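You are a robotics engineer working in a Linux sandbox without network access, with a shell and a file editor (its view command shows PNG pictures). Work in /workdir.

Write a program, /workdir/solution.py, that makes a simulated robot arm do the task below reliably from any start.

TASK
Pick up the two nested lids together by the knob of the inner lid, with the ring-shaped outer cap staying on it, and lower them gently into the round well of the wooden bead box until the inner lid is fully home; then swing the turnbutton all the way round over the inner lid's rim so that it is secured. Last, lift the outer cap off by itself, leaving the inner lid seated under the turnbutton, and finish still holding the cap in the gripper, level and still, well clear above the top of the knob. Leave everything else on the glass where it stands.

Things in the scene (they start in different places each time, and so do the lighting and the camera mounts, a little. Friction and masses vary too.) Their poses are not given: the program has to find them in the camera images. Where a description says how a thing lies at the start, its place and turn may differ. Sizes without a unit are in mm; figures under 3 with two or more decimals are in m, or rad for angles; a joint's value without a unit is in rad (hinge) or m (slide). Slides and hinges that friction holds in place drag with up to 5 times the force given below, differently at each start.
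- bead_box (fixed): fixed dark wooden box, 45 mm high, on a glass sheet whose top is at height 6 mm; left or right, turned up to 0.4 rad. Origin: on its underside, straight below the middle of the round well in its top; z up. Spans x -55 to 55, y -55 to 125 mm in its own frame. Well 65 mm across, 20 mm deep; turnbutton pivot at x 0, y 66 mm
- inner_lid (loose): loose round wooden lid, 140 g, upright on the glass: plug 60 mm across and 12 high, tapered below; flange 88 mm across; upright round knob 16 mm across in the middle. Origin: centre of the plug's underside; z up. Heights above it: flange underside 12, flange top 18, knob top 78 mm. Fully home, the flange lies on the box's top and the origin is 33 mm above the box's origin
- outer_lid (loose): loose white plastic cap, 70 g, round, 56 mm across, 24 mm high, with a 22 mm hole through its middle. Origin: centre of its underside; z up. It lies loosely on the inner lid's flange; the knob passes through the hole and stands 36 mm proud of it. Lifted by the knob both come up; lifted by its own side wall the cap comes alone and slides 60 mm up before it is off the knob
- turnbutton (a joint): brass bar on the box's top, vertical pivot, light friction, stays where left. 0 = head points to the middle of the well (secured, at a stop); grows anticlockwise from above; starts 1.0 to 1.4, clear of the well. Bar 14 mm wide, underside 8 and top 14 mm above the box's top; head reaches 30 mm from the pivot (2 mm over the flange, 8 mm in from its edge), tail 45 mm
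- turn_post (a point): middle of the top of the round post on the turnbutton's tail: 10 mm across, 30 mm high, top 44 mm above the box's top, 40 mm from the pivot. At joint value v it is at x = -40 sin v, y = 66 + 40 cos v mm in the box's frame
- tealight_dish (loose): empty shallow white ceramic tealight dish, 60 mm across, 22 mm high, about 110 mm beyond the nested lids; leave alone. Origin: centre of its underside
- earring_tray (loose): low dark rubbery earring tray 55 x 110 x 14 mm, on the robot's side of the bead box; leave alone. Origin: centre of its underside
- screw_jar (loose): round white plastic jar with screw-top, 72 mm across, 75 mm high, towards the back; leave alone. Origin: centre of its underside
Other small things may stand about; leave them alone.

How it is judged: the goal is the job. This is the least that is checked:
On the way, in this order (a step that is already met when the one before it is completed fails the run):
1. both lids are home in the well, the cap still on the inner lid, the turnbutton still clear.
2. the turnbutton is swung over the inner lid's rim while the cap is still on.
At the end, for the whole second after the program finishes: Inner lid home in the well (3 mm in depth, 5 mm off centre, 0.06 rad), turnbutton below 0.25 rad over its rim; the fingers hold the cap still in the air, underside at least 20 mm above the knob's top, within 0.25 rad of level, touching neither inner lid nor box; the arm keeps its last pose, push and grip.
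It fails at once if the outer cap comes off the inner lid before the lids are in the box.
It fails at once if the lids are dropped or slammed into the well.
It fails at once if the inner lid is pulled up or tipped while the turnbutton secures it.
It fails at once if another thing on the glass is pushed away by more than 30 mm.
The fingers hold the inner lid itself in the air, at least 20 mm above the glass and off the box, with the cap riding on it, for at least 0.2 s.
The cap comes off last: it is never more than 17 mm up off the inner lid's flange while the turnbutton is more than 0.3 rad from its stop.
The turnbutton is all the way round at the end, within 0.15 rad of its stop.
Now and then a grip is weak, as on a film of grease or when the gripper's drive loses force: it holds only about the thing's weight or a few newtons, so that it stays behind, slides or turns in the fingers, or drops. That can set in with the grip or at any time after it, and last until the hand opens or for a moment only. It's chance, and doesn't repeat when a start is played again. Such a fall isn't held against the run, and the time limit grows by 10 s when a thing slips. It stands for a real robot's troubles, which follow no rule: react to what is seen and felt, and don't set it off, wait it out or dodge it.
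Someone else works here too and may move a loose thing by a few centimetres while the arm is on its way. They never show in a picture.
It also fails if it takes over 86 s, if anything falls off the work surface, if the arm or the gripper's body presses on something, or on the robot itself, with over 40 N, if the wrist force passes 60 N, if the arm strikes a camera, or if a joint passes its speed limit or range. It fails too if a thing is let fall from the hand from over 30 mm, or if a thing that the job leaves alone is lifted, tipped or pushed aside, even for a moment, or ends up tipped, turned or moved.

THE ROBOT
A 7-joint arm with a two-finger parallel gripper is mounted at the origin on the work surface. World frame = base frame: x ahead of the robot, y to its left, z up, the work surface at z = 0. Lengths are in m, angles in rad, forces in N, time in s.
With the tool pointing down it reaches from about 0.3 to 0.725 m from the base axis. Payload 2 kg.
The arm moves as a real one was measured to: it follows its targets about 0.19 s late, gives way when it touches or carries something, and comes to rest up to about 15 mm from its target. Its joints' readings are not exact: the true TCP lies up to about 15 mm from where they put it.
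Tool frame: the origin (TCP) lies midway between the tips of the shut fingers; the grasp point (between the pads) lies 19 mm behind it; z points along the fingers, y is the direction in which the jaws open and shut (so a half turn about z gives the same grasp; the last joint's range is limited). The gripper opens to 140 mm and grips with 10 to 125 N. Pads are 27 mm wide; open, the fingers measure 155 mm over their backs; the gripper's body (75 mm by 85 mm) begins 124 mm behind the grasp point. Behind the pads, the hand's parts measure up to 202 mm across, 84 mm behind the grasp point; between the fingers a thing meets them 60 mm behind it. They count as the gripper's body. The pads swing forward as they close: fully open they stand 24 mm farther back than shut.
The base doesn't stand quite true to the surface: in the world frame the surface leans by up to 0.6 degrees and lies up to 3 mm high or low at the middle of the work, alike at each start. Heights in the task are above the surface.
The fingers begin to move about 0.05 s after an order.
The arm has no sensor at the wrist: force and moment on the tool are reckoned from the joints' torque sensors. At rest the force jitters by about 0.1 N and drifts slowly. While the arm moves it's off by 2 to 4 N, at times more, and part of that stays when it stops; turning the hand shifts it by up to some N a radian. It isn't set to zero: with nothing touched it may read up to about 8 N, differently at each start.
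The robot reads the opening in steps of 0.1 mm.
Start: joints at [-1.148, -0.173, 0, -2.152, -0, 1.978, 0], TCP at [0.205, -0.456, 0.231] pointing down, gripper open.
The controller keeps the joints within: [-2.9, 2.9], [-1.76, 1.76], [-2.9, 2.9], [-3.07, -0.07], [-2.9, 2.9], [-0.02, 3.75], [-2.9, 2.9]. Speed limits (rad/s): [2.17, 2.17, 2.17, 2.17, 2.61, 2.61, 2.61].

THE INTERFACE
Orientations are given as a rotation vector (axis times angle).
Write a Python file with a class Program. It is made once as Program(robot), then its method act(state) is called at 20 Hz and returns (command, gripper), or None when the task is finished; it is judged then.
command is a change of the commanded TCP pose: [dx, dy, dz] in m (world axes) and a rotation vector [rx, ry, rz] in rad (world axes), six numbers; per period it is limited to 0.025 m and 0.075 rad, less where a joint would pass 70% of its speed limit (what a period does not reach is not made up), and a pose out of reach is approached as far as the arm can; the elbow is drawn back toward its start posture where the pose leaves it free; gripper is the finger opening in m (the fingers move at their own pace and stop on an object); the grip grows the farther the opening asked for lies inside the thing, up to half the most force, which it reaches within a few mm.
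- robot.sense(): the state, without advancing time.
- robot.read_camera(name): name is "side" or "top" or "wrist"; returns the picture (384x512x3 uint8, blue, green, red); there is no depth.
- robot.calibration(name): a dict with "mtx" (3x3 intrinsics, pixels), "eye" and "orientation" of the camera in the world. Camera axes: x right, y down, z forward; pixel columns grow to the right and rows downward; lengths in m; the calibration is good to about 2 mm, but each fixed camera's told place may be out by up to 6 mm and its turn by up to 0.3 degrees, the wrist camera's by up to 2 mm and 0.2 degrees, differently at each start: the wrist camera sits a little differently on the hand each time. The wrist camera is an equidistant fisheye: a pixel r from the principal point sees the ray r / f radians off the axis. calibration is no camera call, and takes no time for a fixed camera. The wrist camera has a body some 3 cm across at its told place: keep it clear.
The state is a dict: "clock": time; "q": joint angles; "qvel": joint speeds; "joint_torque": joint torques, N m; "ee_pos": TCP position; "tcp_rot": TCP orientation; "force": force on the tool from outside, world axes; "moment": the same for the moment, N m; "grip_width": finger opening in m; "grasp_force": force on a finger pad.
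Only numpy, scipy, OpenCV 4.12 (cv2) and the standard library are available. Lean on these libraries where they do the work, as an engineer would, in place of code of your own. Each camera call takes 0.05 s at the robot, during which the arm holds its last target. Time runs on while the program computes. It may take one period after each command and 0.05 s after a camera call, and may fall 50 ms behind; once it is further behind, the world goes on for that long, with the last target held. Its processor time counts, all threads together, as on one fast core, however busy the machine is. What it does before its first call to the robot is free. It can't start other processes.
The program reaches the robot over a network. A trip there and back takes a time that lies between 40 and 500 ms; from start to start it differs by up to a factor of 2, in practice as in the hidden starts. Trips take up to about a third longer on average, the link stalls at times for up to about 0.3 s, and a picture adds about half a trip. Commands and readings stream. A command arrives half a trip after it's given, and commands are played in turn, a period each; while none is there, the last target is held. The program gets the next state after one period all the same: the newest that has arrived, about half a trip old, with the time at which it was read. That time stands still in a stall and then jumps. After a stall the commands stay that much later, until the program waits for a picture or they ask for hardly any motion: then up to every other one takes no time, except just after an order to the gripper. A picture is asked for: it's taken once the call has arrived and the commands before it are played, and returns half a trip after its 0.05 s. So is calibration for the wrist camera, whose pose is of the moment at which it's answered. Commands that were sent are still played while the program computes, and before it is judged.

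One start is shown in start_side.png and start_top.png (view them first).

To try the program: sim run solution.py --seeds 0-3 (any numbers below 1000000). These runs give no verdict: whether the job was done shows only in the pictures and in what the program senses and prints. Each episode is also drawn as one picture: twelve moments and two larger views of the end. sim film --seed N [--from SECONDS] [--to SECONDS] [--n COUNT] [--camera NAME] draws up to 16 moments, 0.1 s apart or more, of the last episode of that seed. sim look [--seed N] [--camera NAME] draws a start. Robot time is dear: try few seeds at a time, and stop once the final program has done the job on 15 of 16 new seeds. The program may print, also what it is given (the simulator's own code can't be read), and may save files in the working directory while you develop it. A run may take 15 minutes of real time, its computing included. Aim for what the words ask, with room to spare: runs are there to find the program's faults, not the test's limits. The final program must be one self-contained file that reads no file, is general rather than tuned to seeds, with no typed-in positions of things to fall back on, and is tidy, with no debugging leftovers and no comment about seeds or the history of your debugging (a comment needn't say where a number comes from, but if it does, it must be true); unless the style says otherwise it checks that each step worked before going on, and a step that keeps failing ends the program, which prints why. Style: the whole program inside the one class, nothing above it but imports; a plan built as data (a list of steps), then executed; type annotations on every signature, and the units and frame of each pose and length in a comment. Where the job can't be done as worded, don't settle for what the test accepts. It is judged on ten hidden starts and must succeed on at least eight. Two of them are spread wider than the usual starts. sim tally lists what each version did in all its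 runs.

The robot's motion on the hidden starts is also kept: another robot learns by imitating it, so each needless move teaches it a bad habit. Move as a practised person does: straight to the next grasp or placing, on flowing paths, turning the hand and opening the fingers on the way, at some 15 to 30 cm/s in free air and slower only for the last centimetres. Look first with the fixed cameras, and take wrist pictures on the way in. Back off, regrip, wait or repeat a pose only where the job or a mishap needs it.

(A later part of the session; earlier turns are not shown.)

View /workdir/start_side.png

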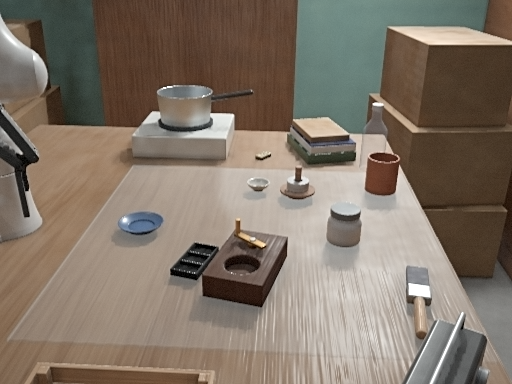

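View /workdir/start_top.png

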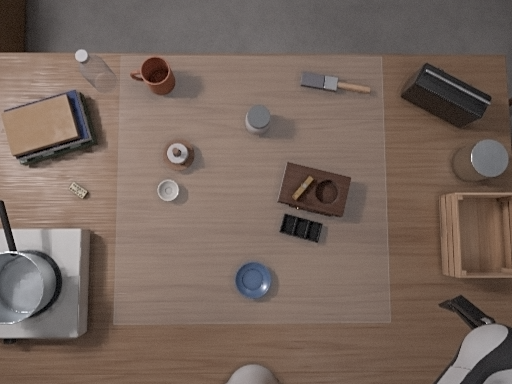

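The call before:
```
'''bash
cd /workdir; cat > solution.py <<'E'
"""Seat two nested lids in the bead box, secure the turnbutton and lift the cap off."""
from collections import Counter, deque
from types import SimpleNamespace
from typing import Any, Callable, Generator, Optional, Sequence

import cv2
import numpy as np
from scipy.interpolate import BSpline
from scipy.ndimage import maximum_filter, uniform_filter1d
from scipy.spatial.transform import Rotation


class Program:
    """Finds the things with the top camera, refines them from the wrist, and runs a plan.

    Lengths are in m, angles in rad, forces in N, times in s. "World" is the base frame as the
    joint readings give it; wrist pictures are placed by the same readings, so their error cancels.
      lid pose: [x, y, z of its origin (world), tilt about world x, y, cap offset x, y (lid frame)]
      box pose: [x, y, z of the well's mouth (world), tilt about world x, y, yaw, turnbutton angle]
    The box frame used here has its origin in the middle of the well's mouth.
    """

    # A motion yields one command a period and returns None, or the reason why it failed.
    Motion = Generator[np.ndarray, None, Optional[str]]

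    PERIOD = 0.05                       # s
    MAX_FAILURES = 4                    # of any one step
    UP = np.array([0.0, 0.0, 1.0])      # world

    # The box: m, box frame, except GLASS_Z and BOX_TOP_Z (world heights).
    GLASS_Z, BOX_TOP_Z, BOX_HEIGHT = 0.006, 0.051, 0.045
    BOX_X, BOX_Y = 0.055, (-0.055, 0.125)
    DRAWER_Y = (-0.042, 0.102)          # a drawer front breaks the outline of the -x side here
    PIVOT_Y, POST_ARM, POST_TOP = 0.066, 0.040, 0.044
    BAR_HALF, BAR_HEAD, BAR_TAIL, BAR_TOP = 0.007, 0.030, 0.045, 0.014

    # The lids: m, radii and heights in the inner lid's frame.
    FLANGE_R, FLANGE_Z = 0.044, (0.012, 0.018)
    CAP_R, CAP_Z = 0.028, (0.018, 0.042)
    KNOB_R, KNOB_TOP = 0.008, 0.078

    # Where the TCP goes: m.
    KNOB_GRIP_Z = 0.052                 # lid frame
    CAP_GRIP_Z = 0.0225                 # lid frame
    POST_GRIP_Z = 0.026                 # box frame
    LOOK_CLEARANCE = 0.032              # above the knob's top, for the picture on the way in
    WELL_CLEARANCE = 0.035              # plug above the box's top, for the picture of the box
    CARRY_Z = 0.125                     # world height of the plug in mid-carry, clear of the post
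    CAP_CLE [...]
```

View /workdir/pics/a.png

View /workdir/pics/b.png

```text
[ 0.5791 -0.1451  0.0498 -0.0003 -0.0002  0.3602  1.2891] [0.5505 0.1034 0.0048] [1.   0.99] 0.195
[ 0.6095  0.1619  0.0502  0.0001 -0.0002 -0.3896  1.1538] [ 0.6754 -0.1286  0.0056] [1.   0.92 0.16] 0.204
[ 0.6117  0.1932  0.0508 -0.     -0.0001 -0.3254  1.3685] [ 0.4987 -0.1055  0.0048] [1.   1.   0.14] 0.215
[ 0.603  -0.2547  0.0522 -0.0004  0.0001  0.0682  1.2295] [0.4924 0.017  0.0053] [0.98 0.98] 0.223
[ 0.4775 -0.2548  0.0508 -0.0001  0.     -0.1745  1.3496] [0.615  0.0916 0.0053] [0.83 0.95 0.13] 0.216
[0. 0. 0. 0. 0. 0. 0.] [0. 0. 0.] [0.44 0.91] 0.218
[ 0.6335  0.1479  0.0505  0.0001 -0.0001 -0.0948  1.2225] [ 0.6069 -0.1809  0.0053] [0.95 0.95 0.18 0.1 ] 0.225
[ 0.4854 -0.2623  0.05   -0.0002 -0.0001 -0.2176  1.2102] [0.6302 0.1541 0.0052] [0.81 0.88 0.12 0.1 ] 0.222
[ 0.6307 -0.208   0.0509 -0.0005 -0.0001  0.2199  1.3718] [0.5448 0.1878 0.0047] [0.83 0.94 0.18 0.3 ] 0.218
[ 0.4302  0.1848  0.0503 -0.0003 -0.      0.228   1.0694] [ 0.5321 -0.2335  0.0051] [1.   0.94 0.09 0.12] 0.218
[ 0.6007  0.0911  0.05    0.0001 -0.0002 -0.2851  1.1284] [ 0.5269 -0.2852  0.005 ] [1.   0.94 0.13 0.14] 0.22
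[ 0.4493 -0.282   0.0504 -0.0003  0.     -0.26    1.3863] [0.6315 0.2136 0.0046] [0.97 0.91 0.14] 0.21
[0. 0. 0. 0. 0. 0. 0.] [0. 0. 0.] [0.39 0.94 0.15] 0.203
[ 0.5126 -0.2397  0.0514 -0.0006  0.0003 -0.1915  1.4038] [0.5885 0.2484 0.0051] [0.81 0.9  0.18] 0.2
[ 0.6071 -0.2458  0.0514 -0.0005  0.      0.2909  1.02  ] [0.6421 0.3058 0.0052] [0.98 0.14 0.89] 0.203
[ 0.6147 -0.3072  0.0507 -0.0005  0.0001 -0.1239  1.1589] [0.4812 0.1907 0.0049] [0.85 0.94 0.12] 0.21
[ 0.4939  0.1727  0.0507 -0.0001  0.0001 -0.3616  1.311 ] [ 0.5793 -0.1536  0.005 ] [1.   0.93 0.19] 0.204
[ 0.4983  0.1884  0.0504  0.0001 -0.0001 -0.106   1.3289] [ 0.478  -0.0893  0.0049] [1.   0.99 0.12] 0.209
[ 0.6672 -0.2065  0.0494 -0.0002 -0.0001 -0.3347  1.0497] [0.5105 0.313  0.0047] [1.   0.9  0.18] 0.206
[ 0.5544 -0.1718  0.0511 -0.0007  0.0001  0.0196  1.2487] [0.4718 0.176  0.005 ] [0.81 1.   0.1 ] 0.208
[ 0.5986 -0.1434  0.0498 -0.     -0.0001 -0.3476  1.217 ] [0.6268 0.165  0.0055] [1.   0.91 0.14] 0.223
[ 0.5806  0.1631  0.0518  0.     -0.0001 -0.3288  1.1868] [ 0.4768 -0.0741  0.0051] [1.   0.97 0.16] 0.226
[ 0.5097 -0.2324  0.0506 -0.0004 -0.      0.1175  1.1657] [0.6252 0.1504 0.005 ] [0.82 0.92 0.11 0.14] 0.225
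[ 0.6427  0.1826  0.05    0.0001 -0.0003 -0.3132  1.0083] [ 0.647 -0.08   0.005] [1.   0.97 0.1 ] 0.23
top [ 0.5791 -0.1451  0.0498 -0.0003 -0.0002  0.3602  1.2891] [ 0.5505  0.1034  0.0048  0.0001 -0.0003 -0.      0.    ]
l1 [ 0.5669  0.0874  0.0077 -0.0183 -0.0311  0.0005 -0.    ] [0.9] 0.013
l2 [ 0.5656  0.0897  0.0085 -0.0141 -0.0271  0.0004  0.    ] [0.95] 0.013
b1 [ 0.5942 -0.1626  0.0571 -0.018  -0.0023  0.3487  1.2885] [0.89 0.91] 0.018
b2 [ 0.5808 -0.1665  0.0568 -0.0174  0.0006  0.3482  1.1314] [0.75 0.56] 0.018
b3 [ 0.5927 -0.1611  0.0542 -0.0055  0.002   0.3536  1.282 ] [0.86 0.88] 0.018
b4 [ 0.5918 -0.1637  0.0573 -0.0243 -0.0063  0.3443  1.2886] [0.9  0.92] 0.019
top [ 0.6095  0.1619  0.0502  0.0001 -0.0002 -0.3896  1.1538] [ 0.6754 -0.1286  0.0056 -0.0002 -0.0004 -0.0001  0.0001]
l1 [ 0.6827 -0.1392  0.0095 -0.0288 -0.0281 -0.      0.0004] [0.93] 0.013
l2 [ 0.6814 -0.1367  0.0105 -0.0212 -0.0216 -0.      0.0004] [0.91] 0.013
b1 [ 0.6168  0.1573  0.0558 -0.0014 -0.0125 -0.3976  1.1525] [0.92 0.94] 0.019
b2 [ 0.6163  0.1584  0.0559  0.0008 -0.0124 -0.3947  1.1537] [0.96 0.97] 0.022
b3 [ 0.6148  0.1581  0.0574 -0.0013 -0.0043 -0.3986  1.1494] [1.   0.98] 0.02
b4 [ 0.6158  0.1566  0.0568 -0.0008 -0.0097 -0.402   1.1501] [1.   0.99] 0.018
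```

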